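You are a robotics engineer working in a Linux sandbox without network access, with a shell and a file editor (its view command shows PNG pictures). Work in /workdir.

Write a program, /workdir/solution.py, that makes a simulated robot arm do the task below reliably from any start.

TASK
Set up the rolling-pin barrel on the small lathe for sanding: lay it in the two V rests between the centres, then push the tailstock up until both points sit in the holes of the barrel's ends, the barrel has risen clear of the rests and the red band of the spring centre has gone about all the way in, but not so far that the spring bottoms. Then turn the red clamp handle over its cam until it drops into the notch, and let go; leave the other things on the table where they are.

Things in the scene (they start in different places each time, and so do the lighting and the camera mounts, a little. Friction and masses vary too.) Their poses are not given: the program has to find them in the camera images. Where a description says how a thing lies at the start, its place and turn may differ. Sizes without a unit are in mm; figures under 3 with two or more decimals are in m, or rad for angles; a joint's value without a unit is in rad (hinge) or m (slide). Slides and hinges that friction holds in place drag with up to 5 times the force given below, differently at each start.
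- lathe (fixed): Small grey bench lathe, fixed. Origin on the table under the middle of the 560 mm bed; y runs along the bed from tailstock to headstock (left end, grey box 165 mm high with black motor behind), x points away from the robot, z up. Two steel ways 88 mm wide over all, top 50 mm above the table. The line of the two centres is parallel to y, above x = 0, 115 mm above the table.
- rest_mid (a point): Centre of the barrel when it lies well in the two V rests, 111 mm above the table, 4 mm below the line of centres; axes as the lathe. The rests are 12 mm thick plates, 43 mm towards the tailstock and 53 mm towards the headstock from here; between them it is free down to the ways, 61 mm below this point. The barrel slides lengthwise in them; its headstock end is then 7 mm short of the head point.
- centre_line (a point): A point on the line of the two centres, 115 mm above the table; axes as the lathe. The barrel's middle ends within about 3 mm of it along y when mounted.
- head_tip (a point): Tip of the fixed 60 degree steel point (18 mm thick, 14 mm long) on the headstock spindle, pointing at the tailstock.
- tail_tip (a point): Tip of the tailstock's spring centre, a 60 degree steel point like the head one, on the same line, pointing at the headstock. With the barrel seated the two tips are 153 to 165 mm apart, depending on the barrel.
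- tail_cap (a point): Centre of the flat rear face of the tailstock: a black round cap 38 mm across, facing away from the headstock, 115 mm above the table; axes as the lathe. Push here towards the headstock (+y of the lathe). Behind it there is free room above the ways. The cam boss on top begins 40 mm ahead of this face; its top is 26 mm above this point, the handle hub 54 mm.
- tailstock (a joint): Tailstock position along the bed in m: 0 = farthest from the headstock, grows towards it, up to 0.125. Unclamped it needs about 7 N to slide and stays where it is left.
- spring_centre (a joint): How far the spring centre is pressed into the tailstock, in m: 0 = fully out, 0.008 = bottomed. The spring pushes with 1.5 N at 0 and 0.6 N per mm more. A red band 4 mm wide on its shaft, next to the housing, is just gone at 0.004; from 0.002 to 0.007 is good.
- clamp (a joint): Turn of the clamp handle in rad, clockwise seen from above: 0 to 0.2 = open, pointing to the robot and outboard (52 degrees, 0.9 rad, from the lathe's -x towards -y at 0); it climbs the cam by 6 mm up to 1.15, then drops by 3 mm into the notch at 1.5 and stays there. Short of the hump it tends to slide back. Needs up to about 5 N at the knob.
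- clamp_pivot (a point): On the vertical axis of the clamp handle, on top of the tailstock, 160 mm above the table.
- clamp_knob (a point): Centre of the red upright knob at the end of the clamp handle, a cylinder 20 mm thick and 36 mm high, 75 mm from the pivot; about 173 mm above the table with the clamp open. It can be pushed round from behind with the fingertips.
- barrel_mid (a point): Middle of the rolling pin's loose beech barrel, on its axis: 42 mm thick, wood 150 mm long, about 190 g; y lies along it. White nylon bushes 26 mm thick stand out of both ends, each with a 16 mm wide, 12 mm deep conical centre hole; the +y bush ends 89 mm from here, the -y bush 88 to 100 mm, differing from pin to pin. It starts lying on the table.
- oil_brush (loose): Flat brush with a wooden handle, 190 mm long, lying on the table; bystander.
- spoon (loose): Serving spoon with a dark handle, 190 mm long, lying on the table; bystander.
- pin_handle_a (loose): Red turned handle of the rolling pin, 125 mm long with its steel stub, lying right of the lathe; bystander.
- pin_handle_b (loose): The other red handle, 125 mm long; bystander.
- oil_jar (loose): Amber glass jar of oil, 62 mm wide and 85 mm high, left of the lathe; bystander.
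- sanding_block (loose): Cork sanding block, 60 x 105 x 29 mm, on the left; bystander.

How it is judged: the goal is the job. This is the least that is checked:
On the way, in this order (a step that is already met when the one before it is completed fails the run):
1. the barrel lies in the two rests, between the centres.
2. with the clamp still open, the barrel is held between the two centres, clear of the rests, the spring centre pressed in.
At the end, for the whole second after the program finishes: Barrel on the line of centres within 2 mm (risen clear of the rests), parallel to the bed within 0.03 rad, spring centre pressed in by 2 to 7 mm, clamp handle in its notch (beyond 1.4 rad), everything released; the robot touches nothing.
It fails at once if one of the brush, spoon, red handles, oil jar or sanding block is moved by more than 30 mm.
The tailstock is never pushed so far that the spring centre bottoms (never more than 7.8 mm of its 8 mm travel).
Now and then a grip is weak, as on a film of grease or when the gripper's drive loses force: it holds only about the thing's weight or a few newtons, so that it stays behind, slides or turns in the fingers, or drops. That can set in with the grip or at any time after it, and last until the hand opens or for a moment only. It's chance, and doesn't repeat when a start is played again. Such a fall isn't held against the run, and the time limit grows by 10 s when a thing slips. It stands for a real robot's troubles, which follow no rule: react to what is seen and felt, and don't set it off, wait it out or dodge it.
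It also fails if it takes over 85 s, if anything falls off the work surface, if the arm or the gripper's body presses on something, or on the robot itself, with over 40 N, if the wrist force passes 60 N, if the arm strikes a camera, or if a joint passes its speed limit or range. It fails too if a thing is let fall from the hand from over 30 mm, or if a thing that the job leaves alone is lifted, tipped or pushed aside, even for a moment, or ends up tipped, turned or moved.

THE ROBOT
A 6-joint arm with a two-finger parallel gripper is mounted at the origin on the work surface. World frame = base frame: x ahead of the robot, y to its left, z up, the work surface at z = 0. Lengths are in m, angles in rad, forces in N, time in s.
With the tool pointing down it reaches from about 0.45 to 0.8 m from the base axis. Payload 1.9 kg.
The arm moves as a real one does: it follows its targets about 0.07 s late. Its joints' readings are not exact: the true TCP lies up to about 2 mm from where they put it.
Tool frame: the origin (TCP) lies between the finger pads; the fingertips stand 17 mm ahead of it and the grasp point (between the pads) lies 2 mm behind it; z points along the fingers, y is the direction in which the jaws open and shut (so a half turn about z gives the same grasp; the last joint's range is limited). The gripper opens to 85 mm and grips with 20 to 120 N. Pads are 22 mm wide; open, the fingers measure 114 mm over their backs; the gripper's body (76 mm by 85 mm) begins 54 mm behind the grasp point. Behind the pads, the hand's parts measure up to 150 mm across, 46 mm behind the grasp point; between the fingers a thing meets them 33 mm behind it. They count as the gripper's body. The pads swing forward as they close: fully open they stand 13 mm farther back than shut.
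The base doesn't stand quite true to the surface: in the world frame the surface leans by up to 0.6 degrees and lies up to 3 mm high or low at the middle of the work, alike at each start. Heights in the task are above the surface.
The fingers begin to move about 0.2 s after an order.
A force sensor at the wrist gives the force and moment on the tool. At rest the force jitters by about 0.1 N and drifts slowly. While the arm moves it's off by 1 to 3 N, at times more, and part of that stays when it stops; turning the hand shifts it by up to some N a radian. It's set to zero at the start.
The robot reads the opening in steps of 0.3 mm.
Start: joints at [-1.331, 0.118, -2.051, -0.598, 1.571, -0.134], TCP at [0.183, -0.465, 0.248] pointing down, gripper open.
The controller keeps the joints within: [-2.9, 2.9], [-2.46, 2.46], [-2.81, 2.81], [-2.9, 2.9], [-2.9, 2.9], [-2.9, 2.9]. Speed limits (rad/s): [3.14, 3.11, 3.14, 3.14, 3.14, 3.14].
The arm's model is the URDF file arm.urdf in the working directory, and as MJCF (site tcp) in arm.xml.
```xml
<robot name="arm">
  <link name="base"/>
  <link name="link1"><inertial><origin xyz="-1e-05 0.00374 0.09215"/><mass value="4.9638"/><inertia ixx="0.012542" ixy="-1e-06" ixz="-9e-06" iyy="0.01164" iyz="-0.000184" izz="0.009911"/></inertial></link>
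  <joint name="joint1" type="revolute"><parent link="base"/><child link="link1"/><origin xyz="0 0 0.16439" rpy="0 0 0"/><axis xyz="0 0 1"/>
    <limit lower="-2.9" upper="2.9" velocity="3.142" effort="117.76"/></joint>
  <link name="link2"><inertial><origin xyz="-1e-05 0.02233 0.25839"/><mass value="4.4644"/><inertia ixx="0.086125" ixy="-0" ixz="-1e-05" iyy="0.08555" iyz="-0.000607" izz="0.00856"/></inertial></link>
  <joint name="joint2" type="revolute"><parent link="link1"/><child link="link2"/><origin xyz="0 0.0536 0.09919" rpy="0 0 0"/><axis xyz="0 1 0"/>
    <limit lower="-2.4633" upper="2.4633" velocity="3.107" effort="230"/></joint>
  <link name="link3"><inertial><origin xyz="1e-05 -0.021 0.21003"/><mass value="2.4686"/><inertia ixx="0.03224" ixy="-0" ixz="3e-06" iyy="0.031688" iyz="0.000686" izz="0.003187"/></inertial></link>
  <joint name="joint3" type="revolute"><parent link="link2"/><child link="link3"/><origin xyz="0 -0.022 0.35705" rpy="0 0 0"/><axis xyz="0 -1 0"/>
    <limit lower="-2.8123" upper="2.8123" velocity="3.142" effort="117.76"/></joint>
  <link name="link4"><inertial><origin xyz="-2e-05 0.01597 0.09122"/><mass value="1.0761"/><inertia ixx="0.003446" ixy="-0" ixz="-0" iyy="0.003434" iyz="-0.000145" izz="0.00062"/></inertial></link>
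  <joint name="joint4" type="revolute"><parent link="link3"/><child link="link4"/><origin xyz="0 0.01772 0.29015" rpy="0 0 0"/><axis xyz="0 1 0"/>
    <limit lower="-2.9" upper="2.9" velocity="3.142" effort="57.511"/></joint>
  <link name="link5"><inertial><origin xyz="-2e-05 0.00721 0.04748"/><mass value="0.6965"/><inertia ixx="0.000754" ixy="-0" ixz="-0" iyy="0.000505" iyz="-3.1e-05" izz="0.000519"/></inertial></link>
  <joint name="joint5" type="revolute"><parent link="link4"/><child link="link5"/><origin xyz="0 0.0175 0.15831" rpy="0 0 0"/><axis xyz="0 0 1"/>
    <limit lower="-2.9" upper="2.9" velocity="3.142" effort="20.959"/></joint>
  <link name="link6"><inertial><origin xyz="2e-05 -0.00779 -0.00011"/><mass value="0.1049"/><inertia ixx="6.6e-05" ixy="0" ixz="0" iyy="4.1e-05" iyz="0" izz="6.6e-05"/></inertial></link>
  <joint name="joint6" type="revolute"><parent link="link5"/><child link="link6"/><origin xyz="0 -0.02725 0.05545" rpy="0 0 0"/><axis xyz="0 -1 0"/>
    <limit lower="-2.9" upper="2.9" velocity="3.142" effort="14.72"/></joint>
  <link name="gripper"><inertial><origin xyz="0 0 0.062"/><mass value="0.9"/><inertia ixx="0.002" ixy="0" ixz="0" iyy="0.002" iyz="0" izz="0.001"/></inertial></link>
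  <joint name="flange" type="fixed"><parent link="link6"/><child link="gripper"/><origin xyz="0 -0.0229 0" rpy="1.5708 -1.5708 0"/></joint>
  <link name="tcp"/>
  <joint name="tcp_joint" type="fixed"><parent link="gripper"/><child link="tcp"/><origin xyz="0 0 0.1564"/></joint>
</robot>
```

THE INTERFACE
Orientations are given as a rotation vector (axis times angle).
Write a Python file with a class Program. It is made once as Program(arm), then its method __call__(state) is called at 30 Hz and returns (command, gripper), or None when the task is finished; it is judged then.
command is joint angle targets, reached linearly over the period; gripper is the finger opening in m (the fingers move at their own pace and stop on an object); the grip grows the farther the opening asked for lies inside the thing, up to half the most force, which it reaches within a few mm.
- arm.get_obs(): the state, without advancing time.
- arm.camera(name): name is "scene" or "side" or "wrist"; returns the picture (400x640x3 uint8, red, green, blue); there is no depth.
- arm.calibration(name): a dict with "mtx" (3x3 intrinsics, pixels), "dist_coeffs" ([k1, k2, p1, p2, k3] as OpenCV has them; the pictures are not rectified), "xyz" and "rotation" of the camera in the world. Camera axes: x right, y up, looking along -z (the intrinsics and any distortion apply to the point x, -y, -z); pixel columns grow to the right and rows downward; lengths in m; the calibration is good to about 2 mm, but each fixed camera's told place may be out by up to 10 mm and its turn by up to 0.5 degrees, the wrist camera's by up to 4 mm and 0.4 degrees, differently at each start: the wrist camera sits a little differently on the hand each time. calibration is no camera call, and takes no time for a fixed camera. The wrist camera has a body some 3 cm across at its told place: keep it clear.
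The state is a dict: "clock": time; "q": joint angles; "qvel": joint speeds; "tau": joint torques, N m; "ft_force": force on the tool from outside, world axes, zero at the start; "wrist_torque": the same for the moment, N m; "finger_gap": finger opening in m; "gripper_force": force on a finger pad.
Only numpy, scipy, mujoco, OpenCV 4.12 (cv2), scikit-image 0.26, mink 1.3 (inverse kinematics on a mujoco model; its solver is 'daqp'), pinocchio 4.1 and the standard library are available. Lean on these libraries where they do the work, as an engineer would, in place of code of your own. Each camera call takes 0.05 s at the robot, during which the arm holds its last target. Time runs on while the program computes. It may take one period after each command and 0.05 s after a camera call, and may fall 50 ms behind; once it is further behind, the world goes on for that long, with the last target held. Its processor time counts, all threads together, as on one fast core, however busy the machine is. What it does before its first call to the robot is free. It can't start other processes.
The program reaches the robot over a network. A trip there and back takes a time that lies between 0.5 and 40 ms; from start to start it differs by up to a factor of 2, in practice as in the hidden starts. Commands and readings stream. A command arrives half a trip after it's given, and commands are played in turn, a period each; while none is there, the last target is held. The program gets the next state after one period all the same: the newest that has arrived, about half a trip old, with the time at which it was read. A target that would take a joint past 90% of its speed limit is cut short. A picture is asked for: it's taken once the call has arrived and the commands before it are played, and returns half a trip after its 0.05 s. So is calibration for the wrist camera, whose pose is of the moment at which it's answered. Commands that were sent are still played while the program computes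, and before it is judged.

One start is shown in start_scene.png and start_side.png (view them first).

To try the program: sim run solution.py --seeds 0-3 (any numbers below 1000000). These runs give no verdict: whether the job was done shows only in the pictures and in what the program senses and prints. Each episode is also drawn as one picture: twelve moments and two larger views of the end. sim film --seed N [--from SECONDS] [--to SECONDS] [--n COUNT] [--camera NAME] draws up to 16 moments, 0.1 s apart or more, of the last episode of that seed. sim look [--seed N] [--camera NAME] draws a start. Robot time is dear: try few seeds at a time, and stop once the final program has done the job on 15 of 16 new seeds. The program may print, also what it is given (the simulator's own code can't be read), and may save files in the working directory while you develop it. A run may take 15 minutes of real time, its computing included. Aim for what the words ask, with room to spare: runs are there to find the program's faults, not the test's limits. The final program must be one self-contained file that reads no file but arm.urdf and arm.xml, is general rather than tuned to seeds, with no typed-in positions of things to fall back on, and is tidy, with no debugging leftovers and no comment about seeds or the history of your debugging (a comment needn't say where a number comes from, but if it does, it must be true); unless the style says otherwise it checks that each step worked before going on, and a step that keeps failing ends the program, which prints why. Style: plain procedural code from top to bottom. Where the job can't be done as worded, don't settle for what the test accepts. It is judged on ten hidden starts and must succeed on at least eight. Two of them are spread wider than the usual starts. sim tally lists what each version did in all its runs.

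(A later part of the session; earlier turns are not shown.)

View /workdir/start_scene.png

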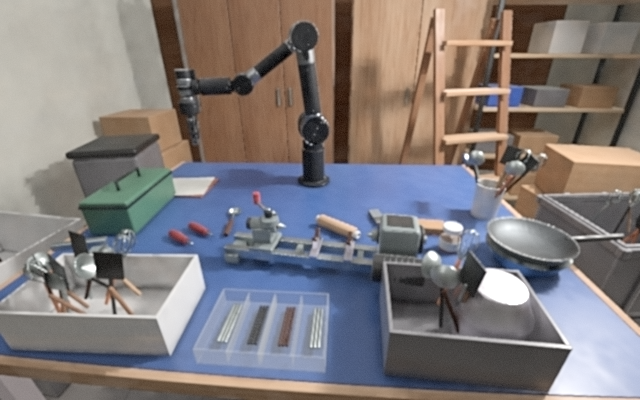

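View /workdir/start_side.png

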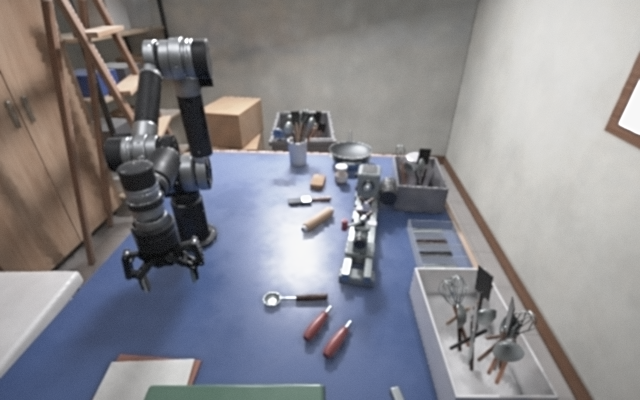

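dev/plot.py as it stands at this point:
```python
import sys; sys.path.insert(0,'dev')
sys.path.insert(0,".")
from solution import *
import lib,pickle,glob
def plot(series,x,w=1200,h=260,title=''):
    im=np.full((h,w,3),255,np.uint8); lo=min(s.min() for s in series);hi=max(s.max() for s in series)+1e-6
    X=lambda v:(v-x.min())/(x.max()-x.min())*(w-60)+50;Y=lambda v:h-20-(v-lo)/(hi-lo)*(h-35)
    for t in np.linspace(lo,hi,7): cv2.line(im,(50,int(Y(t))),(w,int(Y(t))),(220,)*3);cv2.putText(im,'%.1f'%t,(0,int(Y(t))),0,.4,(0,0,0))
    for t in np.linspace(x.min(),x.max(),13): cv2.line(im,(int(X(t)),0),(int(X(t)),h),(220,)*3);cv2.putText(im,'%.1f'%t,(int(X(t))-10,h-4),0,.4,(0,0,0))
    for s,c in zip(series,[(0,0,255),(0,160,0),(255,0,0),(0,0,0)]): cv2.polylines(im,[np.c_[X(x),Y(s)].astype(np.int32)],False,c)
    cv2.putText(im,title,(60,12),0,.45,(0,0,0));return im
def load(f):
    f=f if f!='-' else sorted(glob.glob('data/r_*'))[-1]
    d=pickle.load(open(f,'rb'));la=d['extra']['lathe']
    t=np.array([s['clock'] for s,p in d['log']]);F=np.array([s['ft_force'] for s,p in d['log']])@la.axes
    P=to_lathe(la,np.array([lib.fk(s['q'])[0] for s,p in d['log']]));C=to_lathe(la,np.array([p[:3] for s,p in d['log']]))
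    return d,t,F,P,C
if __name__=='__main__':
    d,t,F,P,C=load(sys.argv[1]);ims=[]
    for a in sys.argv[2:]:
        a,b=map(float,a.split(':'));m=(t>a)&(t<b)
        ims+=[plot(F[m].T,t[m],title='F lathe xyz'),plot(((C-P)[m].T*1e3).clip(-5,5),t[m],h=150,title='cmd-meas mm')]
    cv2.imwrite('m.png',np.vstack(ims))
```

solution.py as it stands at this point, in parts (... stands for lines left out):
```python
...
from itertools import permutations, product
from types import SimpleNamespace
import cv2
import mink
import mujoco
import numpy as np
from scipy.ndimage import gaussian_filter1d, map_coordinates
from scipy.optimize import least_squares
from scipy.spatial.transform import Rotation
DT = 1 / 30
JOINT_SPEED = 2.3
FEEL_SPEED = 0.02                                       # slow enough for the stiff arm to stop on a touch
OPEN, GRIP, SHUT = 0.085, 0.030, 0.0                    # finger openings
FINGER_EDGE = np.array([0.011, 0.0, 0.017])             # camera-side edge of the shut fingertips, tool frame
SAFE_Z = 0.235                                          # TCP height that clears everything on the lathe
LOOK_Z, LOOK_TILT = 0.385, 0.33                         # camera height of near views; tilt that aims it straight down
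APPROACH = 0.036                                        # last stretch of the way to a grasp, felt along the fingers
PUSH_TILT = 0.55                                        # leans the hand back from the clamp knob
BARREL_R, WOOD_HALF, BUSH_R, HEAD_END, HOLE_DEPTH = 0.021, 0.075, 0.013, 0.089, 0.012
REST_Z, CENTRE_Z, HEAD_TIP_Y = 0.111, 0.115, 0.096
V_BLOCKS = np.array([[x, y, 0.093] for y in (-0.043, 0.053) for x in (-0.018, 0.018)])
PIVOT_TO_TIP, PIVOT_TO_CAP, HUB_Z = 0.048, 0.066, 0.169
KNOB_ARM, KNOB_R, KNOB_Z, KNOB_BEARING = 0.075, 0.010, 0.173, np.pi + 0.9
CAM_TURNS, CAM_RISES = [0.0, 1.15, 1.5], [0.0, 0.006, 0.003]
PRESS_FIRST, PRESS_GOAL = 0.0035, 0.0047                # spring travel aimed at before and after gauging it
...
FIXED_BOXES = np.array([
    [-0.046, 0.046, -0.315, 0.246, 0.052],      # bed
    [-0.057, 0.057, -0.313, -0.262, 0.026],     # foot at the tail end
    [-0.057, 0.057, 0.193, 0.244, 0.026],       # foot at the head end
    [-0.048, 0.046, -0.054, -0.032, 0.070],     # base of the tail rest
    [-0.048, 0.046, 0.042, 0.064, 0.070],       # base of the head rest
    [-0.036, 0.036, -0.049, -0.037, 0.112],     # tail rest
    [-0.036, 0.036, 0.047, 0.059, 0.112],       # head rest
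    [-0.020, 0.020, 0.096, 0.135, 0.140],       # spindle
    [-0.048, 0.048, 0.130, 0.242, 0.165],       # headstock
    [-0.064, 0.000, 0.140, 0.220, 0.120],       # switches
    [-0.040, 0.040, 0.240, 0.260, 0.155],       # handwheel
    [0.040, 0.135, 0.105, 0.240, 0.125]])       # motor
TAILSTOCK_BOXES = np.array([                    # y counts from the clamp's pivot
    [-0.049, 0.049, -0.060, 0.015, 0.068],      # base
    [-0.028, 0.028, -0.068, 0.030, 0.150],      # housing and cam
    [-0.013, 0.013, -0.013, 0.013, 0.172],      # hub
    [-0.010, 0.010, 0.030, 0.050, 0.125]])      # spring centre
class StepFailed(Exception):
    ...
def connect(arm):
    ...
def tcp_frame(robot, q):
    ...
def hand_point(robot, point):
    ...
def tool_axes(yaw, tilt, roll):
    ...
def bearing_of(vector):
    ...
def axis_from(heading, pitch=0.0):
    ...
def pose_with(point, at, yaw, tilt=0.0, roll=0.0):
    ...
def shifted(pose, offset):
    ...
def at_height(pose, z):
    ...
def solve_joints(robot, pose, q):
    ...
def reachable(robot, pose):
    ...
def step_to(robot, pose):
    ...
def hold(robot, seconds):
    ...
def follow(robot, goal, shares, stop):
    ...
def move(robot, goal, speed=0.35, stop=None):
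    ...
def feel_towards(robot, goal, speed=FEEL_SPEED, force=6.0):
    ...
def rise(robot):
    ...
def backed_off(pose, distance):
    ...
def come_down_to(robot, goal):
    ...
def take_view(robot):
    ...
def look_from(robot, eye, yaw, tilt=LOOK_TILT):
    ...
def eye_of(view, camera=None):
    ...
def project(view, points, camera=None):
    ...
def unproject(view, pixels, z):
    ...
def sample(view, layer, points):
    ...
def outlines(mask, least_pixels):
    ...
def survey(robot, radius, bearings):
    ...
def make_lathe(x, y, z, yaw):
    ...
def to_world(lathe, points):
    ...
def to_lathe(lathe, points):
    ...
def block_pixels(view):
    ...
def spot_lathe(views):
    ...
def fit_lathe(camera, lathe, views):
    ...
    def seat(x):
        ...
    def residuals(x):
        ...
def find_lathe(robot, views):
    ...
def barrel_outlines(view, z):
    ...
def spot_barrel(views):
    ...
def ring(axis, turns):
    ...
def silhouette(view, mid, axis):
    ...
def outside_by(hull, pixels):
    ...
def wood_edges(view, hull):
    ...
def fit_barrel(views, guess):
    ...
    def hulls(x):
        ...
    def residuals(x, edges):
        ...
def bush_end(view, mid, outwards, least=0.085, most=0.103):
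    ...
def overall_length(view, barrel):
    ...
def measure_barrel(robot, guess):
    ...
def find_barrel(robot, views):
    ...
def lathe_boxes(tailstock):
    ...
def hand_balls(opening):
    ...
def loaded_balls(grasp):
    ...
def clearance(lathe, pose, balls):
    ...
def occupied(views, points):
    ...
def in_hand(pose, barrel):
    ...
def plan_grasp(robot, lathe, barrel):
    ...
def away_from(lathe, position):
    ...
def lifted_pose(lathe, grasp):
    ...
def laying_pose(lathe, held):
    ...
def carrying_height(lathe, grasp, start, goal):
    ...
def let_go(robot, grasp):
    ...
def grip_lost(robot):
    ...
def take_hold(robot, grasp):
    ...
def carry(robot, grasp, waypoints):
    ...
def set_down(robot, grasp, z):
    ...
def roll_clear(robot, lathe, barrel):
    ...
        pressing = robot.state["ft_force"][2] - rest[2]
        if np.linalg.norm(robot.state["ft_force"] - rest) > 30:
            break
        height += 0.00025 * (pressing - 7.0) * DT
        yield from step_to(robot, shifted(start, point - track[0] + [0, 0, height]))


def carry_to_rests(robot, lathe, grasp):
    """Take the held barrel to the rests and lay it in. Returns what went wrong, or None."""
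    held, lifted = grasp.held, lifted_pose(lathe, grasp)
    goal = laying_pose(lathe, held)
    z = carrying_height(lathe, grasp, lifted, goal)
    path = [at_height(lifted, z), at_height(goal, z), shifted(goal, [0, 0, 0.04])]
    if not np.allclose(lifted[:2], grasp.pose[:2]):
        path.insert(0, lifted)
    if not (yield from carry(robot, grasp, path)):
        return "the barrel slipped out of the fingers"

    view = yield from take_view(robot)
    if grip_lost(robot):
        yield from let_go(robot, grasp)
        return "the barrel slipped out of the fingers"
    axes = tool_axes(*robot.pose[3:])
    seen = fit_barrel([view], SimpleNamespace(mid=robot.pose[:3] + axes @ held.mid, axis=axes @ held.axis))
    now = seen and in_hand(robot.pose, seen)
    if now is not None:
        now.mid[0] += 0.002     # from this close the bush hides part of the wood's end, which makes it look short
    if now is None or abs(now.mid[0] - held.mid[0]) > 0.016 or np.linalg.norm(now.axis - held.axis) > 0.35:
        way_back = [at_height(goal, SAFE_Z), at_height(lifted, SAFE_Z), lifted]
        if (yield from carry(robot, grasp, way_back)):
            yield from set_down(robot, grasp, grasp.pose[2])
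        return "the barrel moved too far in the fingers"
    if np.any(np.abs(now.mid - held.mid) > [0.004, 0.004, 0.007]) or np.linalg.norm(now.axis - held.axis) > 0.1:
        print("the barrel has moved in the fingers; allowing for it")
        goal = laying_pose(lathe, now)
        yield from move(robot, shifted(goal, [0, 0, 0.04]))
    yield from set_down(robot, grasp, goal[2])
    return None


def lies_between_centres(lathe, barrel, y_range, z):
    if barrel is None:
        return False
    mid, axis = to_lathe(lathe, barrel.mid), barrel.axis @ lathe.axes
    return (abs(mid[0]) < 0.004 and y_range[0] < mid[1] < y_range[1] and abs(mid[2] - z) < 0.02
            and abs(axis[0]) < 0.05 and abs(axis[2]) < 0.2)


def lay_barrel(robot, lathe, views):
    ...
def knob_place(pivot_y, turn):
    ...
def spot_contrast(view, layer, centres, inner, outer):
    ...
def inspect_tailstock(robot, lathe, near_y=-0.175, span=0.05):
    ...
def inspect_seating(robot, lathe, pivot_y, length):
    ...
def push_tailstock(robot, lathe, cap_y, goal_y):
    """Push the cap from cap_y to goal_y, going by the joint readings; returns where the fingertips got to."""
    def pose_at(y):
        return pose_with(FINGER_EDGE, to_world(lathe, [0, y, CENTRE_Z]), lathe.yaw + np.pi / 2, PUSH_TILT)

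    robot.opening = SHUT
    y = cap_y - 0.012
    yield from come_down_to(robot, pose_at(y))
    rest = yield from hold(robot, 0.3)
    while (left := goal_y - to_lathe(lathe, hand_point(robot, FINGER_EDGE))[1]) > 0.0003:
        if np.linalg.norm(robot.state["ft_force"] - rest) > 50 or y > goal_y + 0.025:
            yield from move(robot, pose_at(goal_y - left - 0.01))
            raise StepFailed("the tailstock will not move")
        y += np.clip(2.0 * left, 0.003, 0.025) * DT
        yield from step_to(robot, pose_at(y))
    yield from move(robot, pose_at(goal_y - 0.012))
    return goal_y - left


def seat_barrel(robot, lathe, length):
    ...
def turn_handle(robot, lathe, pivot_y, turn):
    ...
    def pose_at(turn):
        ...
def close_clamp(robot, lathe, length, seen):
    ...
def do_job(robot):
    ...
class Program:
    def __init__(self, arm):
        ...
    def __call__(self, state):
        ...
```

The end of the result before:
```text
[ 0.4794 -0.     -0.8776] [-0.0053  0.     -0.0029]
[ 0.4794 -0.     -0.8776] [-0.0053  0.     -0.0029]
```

```bash
cd /workdir; (cat solution.py dev/rec.py dev/stage.py; echo "YY=-0.09") > dev/d.py; sim run dev/d.py --seeds 9; python dev/plot.py - 31:38;  (cat solution.py dev/rec.py dev/drop.py; echo "DELAY=2.0") > dev/d.py; sim run dev/d.py --seeds 10
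```

View /workdir/m.png

```text
seed 9: ran (56.17 s, 0.34 s of it while the program computed)
  peaks (forces smoothed over 0.04 s; joint_speed as a share of its limit): {'wrist_N': 32.72, 'joint_speed': 0.71}
  printed:
    7.3   lathe fit [-0.2 -2.7  0.2 -2.7  3.  -6.7] 20 0.23 1.6
    7.3 rests at [0.633 0.075 0.003], lathe turned 0.084 rad
    10.4   grasp [-0.133 -0.145  0.02 ] [0.45 0.89 0.  ] [1.19 0.   0.  ] room 0.02 0.064 held [-0.    -0.     0.002] [0.178  0.1782]
    27.4 staged
    29.3   no grasp [-0.065 -0.09   0.018] [0.01 1.   0.01]
    37.0 the barrel lay too close to the lathe for the fingers
    41.1   grasp [-0.088 -0.09   0.02 ] [-0.  1. -0.] [ 1.66  0.3  -0.17] room 0.004 0.054 held [-0.008  0.     0.004] [0.178  0.1782]
    48.1   in hand [-0.0083 -0.0008  0.0118] [0.95 0.   0.31]
    48.1 the barrel has moved in the fingers; allowing for it
    54.7   lies (array([-0.0005, -0.0038,  0.1079]), array([0.   , 1.   , 0.004]))
    54.7 the barrel lies in the rests; it is 178.7 mm long
    54.7 stopped: (test ends here)
    54.7 data/r_17992204923_746.pkl
seed 9 drawn, picture: /workdir/pics/film_40_9.png
1 run
seed 10: ran (74.51 s, 0.48 s of it while the program computed)
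  peaks (forces smoothed over 0.04 s; joint_speed as a share of its limit): {'wrist_N': 15.39, 'joint_speed': 0.73}
  printed:
    7.3   lathe fit [ 2.2  0.9 -0.4  0.   7.6 -5.6] 20 0.32 1.6
    7.3 rests at [0.644 0.072 0.   ], lathe turned -0.104 rad
    10.9   grasp [-0.181 -0.394  0.022] [ 0.12  0.99 -0.02] [-1.8   0.02  0.  ] room 0.102 0.064 held [ 0.    -0.     0.002] [0.1787 0.179 ]
    17.0   LOOSEN at [-0.158 -0.344  0.235]
    18.4 the barrel slipped out of the fingers
    21.9   no grasp [-0.075 -0.227  0.021] [0.03 1.   0.  ]
    29.6 the barrel lay too close to the lathe for the fingers
    33.7   grasp [-0.097 -0.226  0.022] [ 0.01  1.   -0.02] [-1.69  0.02  0.34] room 0.008 0.064 held [ 0.012 -0.     0.006] [0.1785 0.1785]
    41.3   in hand [0.0111 0.0008 0.0093] [-1.   -0.   -0.04]
    46.8   lies (array([-0.0001,  0.0002,  0.1089]), array([0.002, 1.   , 0.009]))
    46.8 the barrel lies in the rests; it is 179.0 mm long
    55.9   push -0.2628 -0.1695 -0.1697
    58.3 spring pressed in 3.4 mm, barrel -0.8 mm short of its seat, handle at 0.04 rad
    63.0   push -0.1697 -0.1684 -0.1686
    65.4 spring pressed in 4.5 mm, barrel -0.8 mm short of its seat, handle at 0.04 rad
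    73.0 spring pressed in 3.9 mm, barrel -0.8 mm short of its seat, handle at 1.50 rad
    73.0 done: the barrel is mounted and the tailstock clamped
    73.0 data/r_17992206105_721.pkl
seed 10 drawn, picture: /workdir/pics/film_41_10.png
1 run
```

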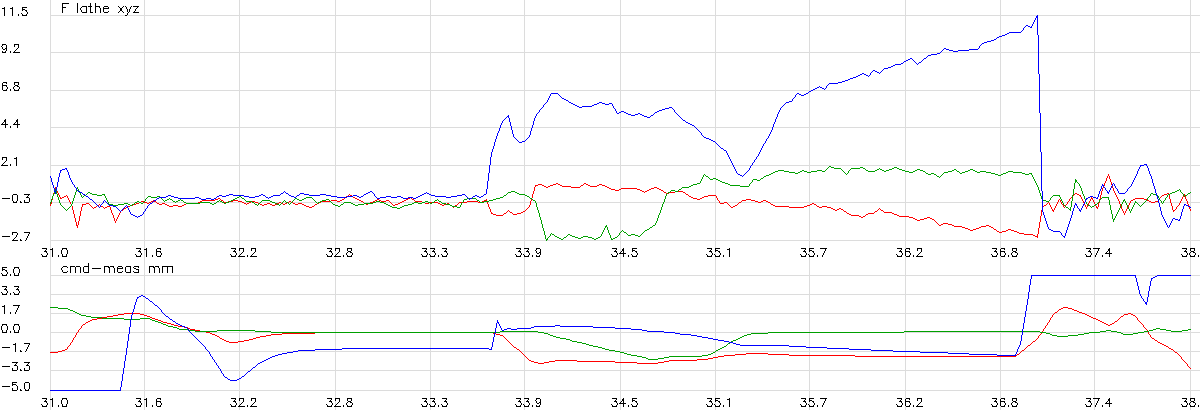

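```bash
cd /workdir; cat > dev/g15.py <<'E'
from plot import *
for f in sorted(glob.glob('data/r_*'))[2:]:
    d,t,F,P,C=load(f)
    po=np.array([p for s,p in d['log']]);gap=np.array([s['finger_gap'] for s,p in d['log']])
    push=(abs(po[:,4]-.55)<1e-6)&(P[:,2]<.13);cl=(gap<.002)&(abs(po[:,4])<1e-6)&(P[:,2]<.195)&(P[:,2]>.17)
    if cl.sum()<50: continue
    Fp=F[push]-np.median(F[push][:12],0);Fc=F[cl]-np.median(F[cl][5:15],0)
    m=Fp[:,1]<-4
    print(f[5:],'slide %.1f max %.1f'%(-np.percentile(Fp[m,1],75),np.linalg.norm(Fp,axis=1).max()),'clamp min',Fc[15:-15].min(0).round(1),'max z',Fc[:,2].max().round(1))
E
python dev/g15.py
```

```text
r_17992185218_137.pkl slide 12.5 max 16.2 clamp min [-5.9 -6.2 -1.6] max z 3.8
r_17992187493_1343.pkl slide 12.5 max 18.8 clamp min [-7.2 -7.1 -1.4] max z 4.6
r_17992189721_965.pkl slide 12.4 max 16.5 clamp min [-7.4 -6.4 -1.6] max z 3.8
r_17992189740_1204.pkl slide 12.4 max 16.6 clamp min [-4.4 -6.4 -1.2] max z 3.7
r_17992189748_1695.pkl slide 12.4 max 16.8 clamp min [-4.7 -6.7 -1.6] max z 3.4
r_17992189853_254.pkl slide 12.3 max 20.9 clamp min [-6.9 -7.4 -1.6] max z 5.2
r_17992190278_1390.pkl slide 12.4 max 16.5 clamp min [-6.1 -6.9 -1.9] max z 4.0
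r_17992190309_1942.pkl slide 12.4 max 16.4 clamp min [-6.4 -5.9 -1.3] max z 4.4
r_17992191191_746.pkl slide 12.5 max 19.5 clamp min [-7.7 -8.1 -1.2] max z 5.8
r_17992194609_192.pkl slide 12.6 max 19.2 clamp min [-7.5 -7.6 -1.5] max z 5.1
r_17992196366_1679.pkl slide 12.4 max 21.0 clamp min [-6.5 -7.2 -1.6] max z 4.9
r_17992197658_1208.pkl slide 12.4 max 17.0 clamp min [-5.  -6.9 -2. ] max z 3.4
r_17992197728_244.pkl slide 12.4 max 22.5 clamp min [-6.9 -7.1 -1.7] max z 5.4
r_17992197750_281.pkl slide 12.4 max 19.7 clamp min [-7.  -6.9 -1.3] max z 5.2
r_17992198537_763.pkl slide 12.5 max 17.0 clamp min [-4.7 -5.4 -2. ] max z 3.3
r_17992198610_1297.pkl slide 12.4 max 17.1 clamp min [-5.9 -6.7 -1.8] max z 4.4
r_17992198620_1108.pkl slide 12.4 max 17.1 clamp min [-4.7 -5.7 -1.3] max z 4.6
r_17992206105_721.pkl slide 7.8 max 11.7 clamp min [-5.2 -6.3 -1.1] max z 4.6
```

```bash
cd /workdir; python - <<'E'
s=open('solution.py').read()
def rep(a,b):
    global s
    assert s.count(a)==1,(s.count(a),a); s=s.replace(a,b)
def between(a,b,new):
    global s
    i=s.index(a);j=s.index(b,i);s=s[:i]+new+s[j:]
between("def carry_to_rests(","def lies_between_centres",'''def check_hold(robot, held):
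    """How the barrel now sits in the fingers; None if it has moved too far to be laid in."""
    view = yield from take_view(robot)
    axes = tool_axes(*robot.pose[3:])
    seen = fit_barrel([view], SimpleNamespace(mid=robot.pose[:3] + axes @ held.mid, axis=axes @ held.axis))
    if seen is None:
        return None
    now = in_hand(robot.pose, seen)
    towards_camera = held.axis * np.sign(held.axis[0])
    now.mid += 0.0015 * towards_camera      # from this close the wood's end looks that much short
    slid, turned = (now.mid - held.mid) @ towards_camera, np.linalg.norm(now.axis - held.axis)
    if abs(slid) > 0.016 or turned > 0.35:
        return None
    if abs(slid) > 0.004 or turned > 0.1:
        print("the barrel has moved in the fingers; allowing for it")
        return now
    return SimpleNamespace(mid=now.mid - slid * towards_camera, axis=held.axis)


def carry_to_rests(robot, lathe, grasp):
    """Take the held barrel to the rests and lay it in. Returns what went wrong, or None."""
    lifted, goal = lifted_pose(lathe, grasp), laying_pose(lathe, grasp.held)
    z = carrying_height(lathe, grasp, lifted, goal)
    path = [at_height(lifted, z), at_height(goal, z), shifted(goal, [0, 0, 0.04])]
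    if not np.allclose(lifted[:2], grasp.pose[:2]):
        path.insert(0, lifted)
    if not (yield from carry(robot, grasp, path)):
        return "the barrel slipped out of the fingers"
    held = yield from check_hold(robot, grasp.held)
    if held is None:
        if (yield from carry(robot, grasp, [at_height(goal, SAFE_Z), at_height(lifted, SAFE_Z), lifted])):
            yield from set_down(robot, grasp, grasp.pose[2])
        return "the barrel was no longer held properly"
    goal = laying_pose(lathe, held)
    if not (yield from carry(robot, grasp, [shifted(goal, [0, 0, 0.035])])):
        return "the barrel slipped out of the fingers"
    yield from set_down(robot, grasp, goal[2])
    return None


''')
rep("rest) > 50 or","rest) > 53 or")
open('solution.py','w').write(s)
E
cat solution.py; awk 'length>120' solution.py | wc -l; python -m pyflakes solution.py
```

```text
"""Mount the rolling pin's barrel between the lathe's centres and clamp the tailstock.

The job is a generator of (joint targets, finger opening); do_job() at the bottom lists its steps.
A pose is (x, y, z, yaw, tilt, roll) of the TCP. At zero angles the tool points down with its camera
towards +x; tilt swings the fingers towards the camera's side and roll swings them sideways.
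Lathe coordinates have the lathe's axes and their origin on the table under rest_mid.
"""
from itertools import permutations, product
from types import SimpleNamespace

import cv2
import mink
import mujoco
import numpy as np
from scipy.ndimage import gaussian_filter1d, map_coordinates
from scipy.optimize import least_squares
from scipy.spatial.transform import Rotation

DT = 1 / 30
JOINT_SPEED = 2.3
FEEL_SPEED = 0.02                                       # slow enough for the stiff arm to stop on a touch
OPEN, GRIP, SHUT = 0.085, 0.030, 0.0                    # finger openings
FINGER_EDGE = np.array([0.011, 0.0, 0.017])             # camera-side edge of the shut fingertips, tool frame
SAFE_Z = 0.235                                          # TCP height that clears everything on the lathe
LOOK_Z, LOOK_TILT = 0.385, 0.33                         # camera height of near views; tilt that aims it straight down
APPROACH = 0.036                                        # last stretch of the way to a grasp, felt along the fingers
PUSH_TILT = 0.55                                        # leans the hand back from the clamp knob

BARREL_R, WOOD_HALF, BUSH_R, HEAD_END, HOLE_DEPTH = 0.021, 0.075, 0.013, 0.089, 0.012
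REST_Z, CENTRE_Z, HEAD_TIP_Y = 0.111, 0.115, 0.096
V_BLOCKS = np.array([[x, y, 0.093] for y in (-0.043, 0.053) for x in (-0.018, 0.018)])
PIVOT_TO_TIP, PIVOT_TO_CAP, HUB_Z = 0.048, 0.066, 0.169
KNOB_ARM, KNOB_R, KNOB_Z, KNOB_BEARING = 0.075, 0.010, 0.173, np.pi + 0.9
CAM_TURNS, CAM_RISES = [0.0, 1.15, 1.5], [0.0, 0.006, 0.003]
PRESS_FIRST, PRESS_GOAL = 0.0035, 0.0047                # spring travel aimed at before and after gauging it

# Parts of the lathe as boxes that stand on the table: least and most x, least and most y, top.
FIXED_BOXES = np.array([
    [-0.046, 0.046, -0.315, 0.246, 0.052],      # bed
    [-0.057, 0.057, -0.313, -0.262, 0.026],     # foot at the tail end
    [-0.057, 0.057, 0.193, 0.244, 0.026],       # foot at the head end
    [-0.048, 0.046, -0.054, -0.032, 0.070],     # base of the tail rest
    [-0.048, 0.046, 0.042, 0.064, 0.070],       # base of the head rest
    [-0.036, 0.036, -0.049, -0.037, 0.112],     # tail rest
    [-0.036, 0.036, 0.047, 0.059, 0.112],       # head rest
    [-0.020, 0.020, 0.096, 0.135, 0.140],       # spindle
    [-0.048, 0.048, 0.130, 0.242, 0.165],       # headstock
    [-0.064, 0.000, 0.140, 0.220, 0.120],       # switches
    [-0.040, 0.040, 0.240, 0.260, 0.155],       # handwheel
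    [0.040, 0.135, 0.105, 0.240, 0.125]])       # motor
TAILSTOCK_BOXES = np.array([                    # y counts from the clamp's pivot
    [-0.049, 0.049, -0.060, 0.015, 0.068],      # base
    [-0.028, 0.028, -0.068, 0.030, 0.150],      # housing and cam
    [-0.013, 0.013, -0.013, 0.013, 0.172],      # hub
    [-0.010, 0.010, 0.030, 0.050, 0.125]])      # spring centre


class StepFailed(Exception):
    """A step did not work and cannot be put right."""


# ---------------------------------------------------------------- kinematics and motion

def connect(arm):
    """What all steps share: the arm, its model, the camera's model, the last state and command."""
    state = arm.get_obs()
    robot = SimpleNamespace(arm=arm, state=state, q=np.array(state["q"]), opening=OPEN)
    robot.config = mink.Configuration(mujoco.MjModel.from_xml_path("arm.xml"))
    robot.task = mink.FrameTask("tcp", "site", position_cost=1.0, orientation_cost=0.3)
    position, axes = tcp_frame(robot, robot.q)
    robot.pose = np.r_[position, bearing_of(axes[:, 0]), 0.0, 0.0]
    told = arm.calibration("wrist")
    mtx = np.array(told["mtx"])
    optical = Rotation.from_rotvec(told["rotation"]).as_matrix() @ np.diag([1.0, -1.0, -1.0])
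    robot.camera = SimpleNamespace(mtx=mtx, place=axes.T @ (told["xyz"] - position), axes=axes.T @ optical)
    robot.rectify = cv2.initUndistortRectifyMap(mtx, np.array(told["dist_coeffs"]), None, mtx, (640, 400), cv2.CV_32FC1)
    return robot


def tcp_frame(robot, q):
    robot.config.update(np.array(q))
    frame = robot.config.get_transform_frame_to_world("tcp", "site")
    return frame.translation().copy(), frame.rotation().as_matrix()


def hand_point(robot, point):
    """Where a point of the hand is by the joint readings, which show how the arm gives under load."""
    position, axes = tcp_frame(robot, robot.state["q"])
    return position + axes @ point


def tool_axes(yaw, tilt, roll):
    return Rotation.from_euler("ZXY", [yaw, np.pi + roll, tilt]).as_matrix()


def bearing_of(vector):
    return np.arctan2(vector[1], vector[0])


def axis_from(heading, pitch=0.0):
    return np.array([np.cos(heading) * np.cos(pitch), np.sin(heading) * np.cos(pitch), np.sin(pitch)])


def pose_with(point, at, yaw, tilt=0.0, roll=0.0):
    """The pose that puts a point of the hand at a place, its yaw wound as the last joint needs it."""
    position = at - tool_axes(yaw, tilt, roll) @ point
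    bearing = bearing_of(position)
    return np.r_[position, bearing + (yaw - bearing + np.pi) % (2 * np.pi) - np.pi, tilt, roll]


def shifted(pose, offset):
    return np.r_[pose[:3] + offset, pose[3:]]


def at_height(pose, z):
    return np.r_[pose[:2], z, pose[3:]]


def solve_joints(robot, pose, q):
    """Joint angles for a pose, searched from q; None if it is out of reach."""
    robot.config.update(q)
    robot.task.set_target(mink.SE3.from_rotation_and_translation(
        mink.SO3.from_matrix(tool_axes(*pose[3:])), pose[:3]))
    for _ in range(20):
        step = mink.solve_ik(robot.config, [robot.task], 1.0, "daqp", damping=1e-6)
        size = np.abs(step).max()
        robot.config.integrate_inplace(step * min(1.0, 0.5 / (size + 1e-9)), 1.0)
        if size < 2e-3:
            break
    return robot.config.q if np.abs(robot.task.compute_error(robot.config)).max() < 1e-3 else None


def reachable(robot, pose):
    bearing = bearing_of(pose)
    q = solve_joints(robot, pose, np.array([bearing, 0.5, -2.0, -1.0, np.pi / 2, np.clip(bearing - pose[3], -2.8, 2.8)]))
    return q is not None and abs(q[5]) < 2.8 and -2.7 < q[2] < -0.4


def step_to(robot, pose):
    """Command a nearby pose, over several periods if a joint would go too fast."""
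    q = solve_joints(robot, pose, robot.q)
    if q is None:
        raise StepFailed(f"the pose {pose.round(3)} is out of reach")
    periods = int(np.abs(q - robot.q).max() / (JOINT_SPEED * DT)) + 1
    robot.pose = pose
    for robot.q in np.linspace(robot.q, q, periods + 1)[1:]:
        yield robot.q, robot.opening


def hold(robot, seconds):
    """Stand still; returns the wrist force at the end."""
    forces = []
    for _ in range(round(seconds / DT)):
        yield robot.q, robot.opening
        forces.append(robot.state["ft_force"])
    return np.mean(forces[-3:], axis=0)


def follow(robot, goal, shares, stop):
    start = robot.pose
    for share in shares:
        yield from step_to(robot, start + (goal - start) * share)
        if stop is not None and stop():
            return True
    return False


def move(robot, goal, speed=0.35, stop=None):
    """Smooth straight move at a mean speed; returns True if stop() cut it short."""
    distance, turn = np.linalg.norm(goal[:3] - robot.pose[:3]), np.abs(goal[3:] - robot.pose[3:]).max()
    seconds = max(distance / speed, np.sqrt(distance / 0.4), turn / 1.25, np.sqrt(turn / 2.0), 0.2)
    phases = np.linspace(0, np.pi, int(seconds / DT) + 2)[1:]
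    return (yield from follow(robot, goal, (1 - np.cos(phases)) / 2, stop))


def feel_towards(robot, goal, speed=FEEL_SPEED, force=6.0):
    """Straight move at a steady speed. On a touch it takes back the arm's lag at once and returns True."""
    rest = yield from hold(robot, 0.2)
    way = goal - robot.pose
    seconds = max(DT, np.linalg.norm(way[:3]) / speed)
    shares = np.linspace(0, 1, int(seconds / DT) + 2)[1:]
    touched = yield from follow(robot, goal, shares, lambda: np.linalg.norm(robot.state["ft_force"] - rest) > force)
    if touched:
        yield from step_to(robot, robot.pose - way * 0.2 / seconds)
    return touched


def rise(robot):
    if robot.pose[2] < SAFE_Z - 0.01:
        yield from move(robot, at_height(robot.pose, SAFE_Z))


def backed_off(pose, distance):
    return shifted(pose, -distance * tool_axes(*pose[3:])[:, 2])


def come_down_to(robot, goal):
    """Go to a pose by way of the safe height."""
    yield from rise(robot)
    yield from move(robot, at_height(goal, SAFE_Z))
    yield from move(robot, goal, 0.2)


# ---------------------------------------------------------------- the wrist camera

def take_view(robot):
    """A rectified picture with the hand's frame and colour layers that are 0 on grey, < 0 on the blue table."""
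    yield from hold(robot, 0.27)
    picture = robot.arm.camera("wrist")
    position, axes = tcp_frame(robot, robot.arm.get_obs()["q"])
    image = cv2.remap(picture, *robot.rectify, cv2.INTER_LINEAR, borderMode=cv2.BORDER_REPLICATE).astype(np.float32)
    red, green, blue = cv2.split(cv2.GaussianBlur(image, (3, 3), 0))
    total = red + green + blue + 30
    return SimpleNamespace(image=image, warmth=(red - blue) / total, redness=(red - green) / total,
                           position=position, axes=axes, camera=robot.camera)


def look_from(robot, eye, yaw, tilt=LOOK_TILT):
    """Put the camera at eye, open the fingers out of its way and take a view."""
    yield from rise(robot)
    robot.opening = OPEN
    yield from move(robot, pose_with(robot.camera.place, eye, yaw, tilt))
    for _ in range(30):
        if robot.state["finger_gap"] < OPEN - 0.02:
            yield from hold(robot, DT)
    return (yield from take_view(robot))


def eye_of(view, camera=None):
    camera = camera or view.camera
    return view.position + view.axes @ camera.place, view.axes @ camera.axes


def project(view, points, camera=None):
    eye, axes = eye_of(view, camera)
    rays = (points - eye) @ axes @ view.camera.mtx.T
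    return rays[..., :2] / rays[..., 2:]


def unproject(view, pixels, z):
    """Where the pixels' rays meet the level plane at height z."""
    eye, axes = eye_of(view)
    rays = np.c_[pixels, np.ones(len(pixels))] @ np.linalg.inv(view.camera.mtx).T @ axes.T
    return eye + rays * (z - eye[2]) / rays[:, 2:]


def sample(view, layer, points):
    """Values of an image layer where the world points appear."""
    pixels = project(view, points)
    return map_coordinates(layer, [pixels[..., 1], pixels[..., 0]], order=1, mode="nearest")


def outlines(mask, least_pixels):
    contours = cv2.findContours(mask, cv2.RETR_EXTERNAL, cv2.CHAIN_APPROX_NONE)[0]
    return [c[:, 0].astype(np.float32) for c in contours if cv2.contourArea(c) > least_pixels]


def survey(robot, radius, bearings):
    """Overlapping views of the table from high above."""
    views = []
    for bearing in bearings:
        views.append((yield from look_from(robot, radius * axis_from(bearing) + [0, 0, 0.6], bearing / 2, 0.25)))
    return views


# ---------------------------------------------------------------- finding the lathe

def make_lathe(x, y, z, yaw):
    return SimpleNamespace(origin=np.array([x, y, z]), yaw=yaw, axes=Rotation.from_euler("z", yaw).as_matrix())


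def to_world(lathe, points):
    return lathe.origin + np.asarray(points) @ lathe.axes.T


def to_lathe(lathe, points):
    return (points - lathe.origin) @ lathe.axes


def block_pixels(view):
    """Centres of the brown spots that have the size of one side of a V rest, each cut at half its own level."""
    centres = []
    for level in (0.012, 0.02, 0.03, 0.045):
        _, labels, stats, middles = cv2.connectedComponentsWithStats((view.redness > level).astype(np.uint8))
        for label in np.flatnonzero((stats[:, 4] > 60) & (stats[:, 4] < 2000)):
            x, y, width, height, area = stats[label]
            window = np.s_[y:y + height, x:x + width]
            own_level = np.percentile(view.redness[window][labels[window] == label], 75)
            spot, right, below = unproject(view, middles[label] + [[0, 0], [1, 0], [0, 1]], V_BLOCKS[0, 2])
            if 200e-6 < area * np.linalg.norm(np.cross(right - spot, below - spot)) < 800e-6:
                centres.append((abs(np.log(2 * level / own_level)), middles[label]))
    kept = []
    for _, centre in sorted(centres, key=lambda entry: entry[0]):
        if all(np.linalg.norm(centre - other) > 10 for other in kept):
            kept.append(centre)
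    return np.array(kept).reshape(-1, 2)


def spot_lathe(views):
    """Rough lathe frame from the pattern of the four brown blocks of the V rests, or None."""
    best, least = None, 0.006
    for view in views:
        spots = unproject(view, block_pixels(view), V_BLOCKS[0, 2])
        for tail, head in permutations(spots, 2):
            along = head - tail
            if along[1] < 0 or abs(np.linalg.norm(along) - (V_BLOCKS[2, 1] - V_BLOCKS[0, 1])) > 0.01:
                continue
            lathe = make_lathe(0.0, 0.0, 0.0, bearing_of(along) - np.pi / 2)
            lathe.origin = tail - lathe.axes @ V_BLOCKS[0]
            miss = np.linalg.norm(to_world(lathe, V_BLOCKS)[:, None] - spots, axis=2).min(axis=1).max()
            if miss < least:
                best, least = lathe, miss
    return best


def fit_lathe(camera, lathe, views):
    """Fit the lathe's frame to the blocks in all views, and with it correct the camera's seat on the hand."""
    matches = []
    for view in views:
        pixels = block_pixels(view)
        for spot, pixel in zip(to_lathe(lathe, unproject(view, pixels, V_BLOCKS[0, 2])), pixels):
            misses = np.linalg.norm(V_BLOCKS - spot, axis=1)
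            if misses.min() < 0.016:
                matches.append((view, V_BLOCKS[misses.argmin()], pixel))

    def seat(x):
        return SimpleNamespace(place=camera.place + x[4:7], axes=camera.axes @ Rotation.from_rotvec(x[7:]).as_matrix())

    def residuals(x):
        trial, seated = make_lathe(*x[:4]), seat(x)
        misses = [project(view, to_world(trial, block), seated) - pixel for view, block, pixel in matches]
        return np.r_[np.ravel(misses) / 0.5, x[2] / 0.003, x[4:7] / 0.0025, x[7:] / 0.004]

    fit = least_squares(residuals, np.r_[lathe.origin, lathe.yaw, np.zeros(6)], loss="soft_l1", x_scale=0.01)
    error = np.median(np.abs(fit.fun[:-7])) * 0.5
    if len(matches) < 9 or error > 1.0:
        raise StepFailed(f"the V rests were not seen well ({len(matches)} sightings, {error:.1f} px off)")
    seated = seat(fit.x)
    camera.place, camera.axes = seated.place, seated.axes
    return make_lathe(*fit.x[:4])


def find_lathe(robot, views):
    """The lathe's frame, from the survey and two near views with the hand turned opposite ways."""
< truncated lines 345-574 >
...0.0, 0.02, 0.04, 0.06):
        pose = shifted(above, out * away_from(lathe, above[:3]))
        if clearance(lathe, pose, loaded_balls(grasp)) > 0.004:
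            return pose
    return above


def laying_pose(lathe, held):
    """The pose in which the held barrel lies in the rests, its shorter bush towards the headstock."""
    facing = np.sign(held.axis[0])
    tilt = np.arctan(held.axis[2] / held.axis[0])
    return pose_with(held.mid * [1, 0, 1], to_world(lathe, [0, 0, REST_Z]), lathe.yaw + facing * np.pi / 2, tilt)


def carrying_height(lathe, grasp, start, goal):
    """The lowest height at which hand and barrel pass over the lathe's parts on their way."""
    balls = loaded_balls(grasp)
    wanted = min(0.018, clearance(lathe, start, balls))
    for z in np.arange(max(start[2], goal[2] + 0.048), SAFE_Z, 0.02):
        if all(clearance(lathe, at_height(pose, z), balls) >= wanted for pose in np.linspace(start, goal, 20)):
            return z
    return SAFE_Z


def let_go(robot, grasp):
    robot.opening = grasp.opening
    yield from hold(robot, 0.6)


def grip_lost(robot):
    return abs(robot.state["finger_gap"] - 2 * BARREL_R) > 0.006


def take_hold(robot, grasp):
    """Come down round the barrel and close on it. Returns what went wrong, or None."""
    robot.opening = grasp.opening
    yield from come_down_to(robot, backed_off(grasp.pose, APPROACH))
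    touched = yield from feel_towards(robot, grasp.pose)
    if touched and np.linalg.norm(robot.pose[:3] - grasp.pose[:3]) > 0.005:
        yield from move(robot, backed_off(grasp.pose, APPROACH))
        return "the fingers met something on their way down"
    robot.opening = GRIP
    yield from hold(robot, 0.8)
    if grip_lost(robot) or robot.state["gripper_force"] < 15:
        yield from let_go(robot, grasp)
        return "the fingers did not get a firm grip"
    return None


def carry(robot, grasp, waypoints):
    """Move the held barrel; returns False, with the fingers opened, if it is lost on the way."""
    for waypoint in waypoints:
        if (yield from move(robot, waypoint, 0.25, lambda: grip_lost(robot))):
            yield from let_go(robot, grasp)
            return False
    return True


def set_down(robot, grasp, z):
    """Lower the held barrel until it touches, at about TCP height z, and let go of it."""
    if not (yield from feel_towards(robot, at_height(robot.pose, z + 0.005))):
        yield from feel_towards(robot, at_height(robot.pose, z - 0.012), 0.01, 3.0)
    yield from let_go(robot, grasp)


def roll_clear(robot, lathe, barrel):
    """Roll a barrel that lies close against the lathe away from it, under the edge of the shut fingertips."""
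    away = axis_from(bearing_of(barrel.axis) + np.pi / 2)
    away *= np.sign(away @ away_from(lathe, barrel.mid))
    turns = np.arange(-0.35, 0.6, 0.3 * DT)
    track = barrel.mid + BARREL_R * (np.outer(turns - turns[0] + np.sin(turns), away) + np.outer(np.cos(turns), [0, 0, 1]))
    starts = []
    for side, along in product((1, -1), (0.0, 0.03, -0.03, 0.05, -0.05)):
        edge, yaw = [0.0, 0.006 * side, FINGER_EDGE[2]], bearing_of(away) + side * np.pi / 2
        pose = pose_with(edge, track[0] + along * barrel.axis, yaw, 0.0, 0.5 * side)
        room = clearance(lathe, pose, hand_balls(SHUT))
        if room > 0 and reachable(robot, pose):
            starts.append((room - 0.01 * abs(along), pose))
    if not starts:
        raise StepFailed("the barrel lies where the hand cannot get at it")
    start = max(starts, key=lambda option: option[0])[1]

    robot.opening = SHUT
    yield from come_down_to(robot, shifted(start, [0, 0, 0.02]))
    rest = yield from hold(robot, 0.2)
    if not (yield from feel_towards(robot, shifted(start, [0, 0, -0.008]), 0.012, 3.0)):
        return
    height = robot.pose[2] - start[2] - 0.001
    for point in track:
        pressing = robot.state["ft_force"][2] - rest[2]
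        if np.linalg.norm(robot.state["ft_force"] - rest) > 30:
            break
        height += 0.00025 * (pressing - 7.0) * DT
        yield from step_to(robot, shifted(start, point - track[0] + [0, 0, height]))


def check_hold(robot, held):
    """How the barrel now sits in the fingers; None if it has moved too far to be laid in."""
    view = yield from take_view(robot)
    axes = tool_axes(*robot.pose[3:])
    seen = fit_barrel([view], SimpleNamespace(mid=robot.pose[:3] + axes @ held.mid, axis=axes @ held.axis))
    if seen is None:
        return None
    now = in_hand(robot.pose, seen)
    towards_camera = held.axis * np.sign(held.axis[0])
    now.mid += 0.0015 * towards_camera      # from this close the wood's end looks that much short
    slid, turned = (now.mid - held.mid) @ towards_camera, np.linalg.norm(now.axis - held.axis)
    if abs(slid) > 0.016 or turned > 0.35:
        return None
    if abs(slid) > 0.004 or turned > 0.1:
        print("the barrel has moved in the fingers; allowing for it")
        return now
    return SimpleNamespace(mid=now.mid - slid * towards_camera, axis=held.axis)


def carry_to_rests(robot, lathe, grasp):
    """Take the held barrel to the rests and lay it in. Returns what went wrong, or None."""
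    lifted, goal = lifted_pose(lathe, grasp), laying_pose(lathe, grasp.held)
    z = carrying_height(lathe, grasp, lifted, goal)
    path = [at_height(lifted, z), at_height(goal, z), shifted(goal, [0, 0, 0.04])]
    if not np.allclose(lifted[:2], grasp.pose[:2]):
        path.insert(0, lifted)
    if not (yield from carry(robot, grasp, path)):
        return "the barrel slipped out of the fingers"
    held = yield from check_hold(robot, grasp.held)
    if held is None:
        if (yield from carry(robot, grasp, [at_height(goal, SAFE_Z), at_height(lifted, SAFE_Z), lifted])):
            yield from set_down(robot, grasp, grasp.pose[2])
        return "the barrel was no longer held properly"
    goal = laying_pose(lathe, held)
    if not (yield from carry(robot, grasp, [shifted(goal, [0, 0, 0.035])])):
        return "the barrel slipped out of the fingers"
    yield from set_down(robot, grasp, goal[2])
    return None


def lies_between_centres(lathe, barrel, y_range, z):
    if barrel is None:
        return False
    mid, axis = to_lathe(lathe, barrel.mid), barrel.axis @ lathe.axes
    return (abs(mid[0]) < 0.004 and y_range[0] < mid[1] < y_range[1] and abs(mid[2] - z) < 0.02
            and abs(axis[0]) < 0.05 and abs(axis[2]) < 0.2)


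def lay_barrel(robot, lathe, views):
    """Get the barrel into the rests and see that it lies there; returns its length over the bushes."""
    lengths = []
    for attempt in range(5):
        if attempt:
            radius = np.clip(np.linalg.norm(robot.pose[:2]), 0.52, 0.62)
            views = yield from survey(robot, radius, [bearing_of(robot.pose)])
        barrel = yield from find_barrel(robot, views)
        lengths = lengths or barrel.lengths
        grasp = plan_grasp(robot, lathe, barrel)
        if grasp is None:
            yield from roll_clear(robot, lathe, barrel)
            trouble = "the barrel lay too close to the lathe for the fingers"
        else:
            trouble = (yield from take_hold(robot, grasp)) or (yield from carry_to_rests(robot, lathe, grasp))
        if trouble is None:
            view = yield from look_from(robot, to_world(lathe, [0, 0, LOOK_Z]), lathe.yaw)
            laid = fit_barrel([view], SimpleNamespace(mid=to_world(lathe, [0, 0, REST_Z]), axis=lathe.axes[:, 1]))
            if lies_between_centres(lathe, laid, (-0.007, 0.006), REST_Z):
                length = np.median(lengths + [overall_length(view, laid)])
                print(f"the barrel lies in the rests; it is {length * 1000:.1f} mm long")
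                return length
            trouble = "the barrel does not lie well in the rests"
        print(trouble)
    raise StepFailed(f"the barrel could not be laid in the rests: {trouble}")


# ---------------------------------------------------------------- the tailstock and its clamp

def knob_place(pivot_y, turn):
    """Centre of the clamp knob in lathe coordinates."""
    return [0, pivot_y, KNOB_Z + np.interp(turn, CAM_TURNS, CAM_RISES)] + KNOB_ARM * axis_from(KNOB_BEARING - turn)


def spot_contrast(view, layer, centres, inner, outer):
    """For each centre, how much a layer is higher on the inner circles round it than on the outer ones."""
    circle = np.array([axis_from(turn) for turn in np.linspace(0, 2 * np.pi, 20, endpoint=False)])
    within, around = (sample(view, layer, centres[:, None] + np.concatenate([r * circle for r in radii])).mean(axis=1)
                      for radii in (inner, outer))
    return within - around


def inspect_tailstock(robot, lathe, near_y=-0.175, span=0.05):
    """Look down on the tailstock: the place of the clamp's pivot, and the handle's turn."""
    view = yield from look_from(robot, to_world(lathe, [-0.04, near_y + 0.028, LOOK_Z]), lathe.yaw)
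    places = np.array(list(product(np.arange(-0.004, 0.0045, 0.0005), near_y + np.arange(-span, span, 0.0003), [HUB_Z])))
    hub = spot_contrast(view, view.image[..., 1], to_world(lathe, places), (0.003, 0.0048, 0.0055), (0.0066, 0.0073, 0.009))
    if hub.max() < 20:
        raise StepFailed("the clamp's hub was not found on the tailstock")
    pivot_y = places[hub.argmax(), 1]
    turns = np.arange(-0.1, 1.7, 0.01)
    knobs = to_world(lathe, [knob_place(pivot_y, turn) for turn in turns])
    knob = spot_contrast(view, view.redness, knobs, (0.004, 0.007, 0.009), (0.012, 0.014))
    if knob.max() < 0.04:
        raise StepFailed("the red clamp knob was not found")
    return SimpleNamespace(view=view, pivot_y=pivot_y, turn=turns[knob.argmax()])


def inspect_seating(robot, lathe, pivot_y, length):
    """As inspect_tailstock, and how far the spring is pressed in, from the gap between hub and bush."""
    seen = yield from inspect_tailstock(robot, lathe, pivot_y, 0.012)
    seat_y = HEAD_TIP_Y + HOLE_DEPTH - HEAD_END
    seat = SimpleNamespace(mid=to_world(lathe, [0, seat_y, CENTRE_Z]), axis=lathe.axes[:, 1])
    if not lies_between_centres(lathe, fit_barrel([seen.view], seat), (seat_y - 0.008, seat_y + 0.012), CENTRE_Z):
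        raise StepFailed("the barrel has not come onto the centres")
    seated_reach = length - HEAD_END
    reach = bush_end(seen.view, seat.mid, -seat.axis, seated_reach - 0.004, seated_reach + 0.005)
    short = reach - seated_reach
    seen.pressed = seen.pivot_y + PIVOT_TO_TIP - (seat_y - reach + HOLE_DEPTH)
    seen.mounted = short < 0.003
    print(f"spring pressed in {seen.pressed * 1000:.1f} mm, barrel {short * 1000:+.1f} mm short of its seat, "
          f"handle at {seen.turn:.2f} rad")
    return seen


def push_tailstock(robot, lathe, cap_y, goal_y):
    """Push the cap from cap_y to goal_y, going by the joint readings; returns where the fingertips got to."""
    def pose_at(y):
        return pose_with(FINGER_EDGE, to_world(lathe, [0, y, CENTRE_Z]), lathe.yaw + np.pi / 2, PUSH_TILT)

    robot.opening = SHUT
    y = cap_y - 0.012
    yield from come_down_to(robot, pose_at(y))
    rest = yield from hold(robot, 0.3)
    while (left := goal_y - to_lathe(lathe, hand_point(robot, FINGER_EDGE))[1]) > 0.0003:
        if np.linalg.norm(robot.state["ft_force"] - rest) > 53 or y > goal_y + 0.025:
            yield from move(robot, pose_at(goal_y - left - 0.01))
            raise StepFailed("the tailstock will not move")
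        y += np.clip(2.0 * left, 0.003, 0.025) * DT
        yield from step_to(robot, pose_at(y))
    yield from move(robot, pose_at(goal_y - 0.012))
    return goal_y - left


def seat_barrel(robot, lathe, length):
    """Push the tailstock up short of the goal, then gauge the spring's travel and make up the rest."""
    seen = yield from inspect_tailstock(robot, lathe)
    cap_y = seen.pivot_y - PIVOT_TO_CAP
    touching_y = HEAD_TIP_Y - (length - 2 * HOLE_DEPTH) - PIVOT_TO_TIP - PIVOT_TO_CAP
    goal_y = touching_y + PRESS_FIRST
    for _ in range(4):
        cap_y = yield from push_tailstock(robot, lathe, cap_y, goal_y)
        seen = yield from inspect_seating(robot, lathe, cap_y + PIVOT_TO_CAP, length)
        if seen.pressed > 0.007:
            raise StepFailed("the spring centre is pressed in too far")
        if seen.mounted and seen.pressed > PRESS_GOAL - 0.001:
            return seen
        goal_y = cap_y + np.clip(PRESS_GOAL - seen.pressed, 0.0005, 0.004)
    raise StepFailed("the barrel could not be seated on the centres")


def turn_handle(robot, lathe, pivot_y, turn):
    """Push the knob round from behind with the side of the shut fingers, rising with it on the cam."""
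    contact = np.array([-FINGER_EDGE[0] - KNOB_R, 0.0, 0.011])

    def pose_at(turn):
        return pose_with(contact, to_world(lathe, knob_place(pivot_y, turn)), lathe.yaw + KNOB_BEARING - turn + np.pi / 2)

    robot.opening = SHUT
    turn -= 0.13
    yield from come_down_to(robot, pose_at(turn))
    rest = yield from hold(robot, 0.2)
    while turn < CAM_TURNS[-1] + 0.15:
        arm = to_lathe(lathe, hand_point(robot, contact)) - [0, pivot_y, 0]
        left = CAM_TURNS[-1] - (KNOB_BEARING - bearing_of(arm) % (2 * np.pi))
        if left < 0.02 or np.linalg.norm(robot.state["ft_force"] - rest) > (12 if left < 0.08 else 40):
            break
        turn += np.clip(2.0 * left, 0.1, 0.45) * DT
        yield from step_to(robot, pose_at(turn))
    yield from move(robot, pose_at(turn - 0.15))


def close_clamp(robot, lathe, length, seen):
    """Turn the handle until it is seen to stay in its notch; returns that last inspection."""
    for _ in range(3):
        yield from turn_handle(robot, lathe, seen.pivot_y, seen.turn)
        seen = yield from inspect_seating(robot, lathe, seen.pivot_y, length)
        if seen.turn > 1.43:
            return seen
    raise StepFailed("the clamp handle does not stay in its notch")


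# ---------------------------------------------------------------- the job

def do_job(robot):
    try:
        views = yield from survey(robot, 0.59, (-0.36, 0.05, 0.46))
        lathe = yield from find_lathe(robot, views)
        print(f"rests at {lathe.origin.round(3)}, lathe turned {lathe.yaw:.3f} rad")
        lathe.boxes = lathe_boxes((yield from inspect_tailstock(robot, lathe)))
        length = yield from lay_barrel(robot, lathe, views)
        seen = yield from seat_barrel(robot, lathe, length)
        seen = yield from close_clamp(robot, lathe, length, seen)
        if not (seen.mounted and 0.002 < seen.pressed < 0.007):
            raise StepFailed("the barrel is not held properly after clamping")
        print("done: the barrel is mounted and the tailstock clamped")
    except StepFailed as failure:
        print(f"stopped: {failure}")


class Program:
    def __init__(self, arm):
        self.robot = connect(arm)
        self.steps = do_job(self.robot)

    def __call__(self, state):
        self.robot.state = state
        return next(self.steps, None)
5
```

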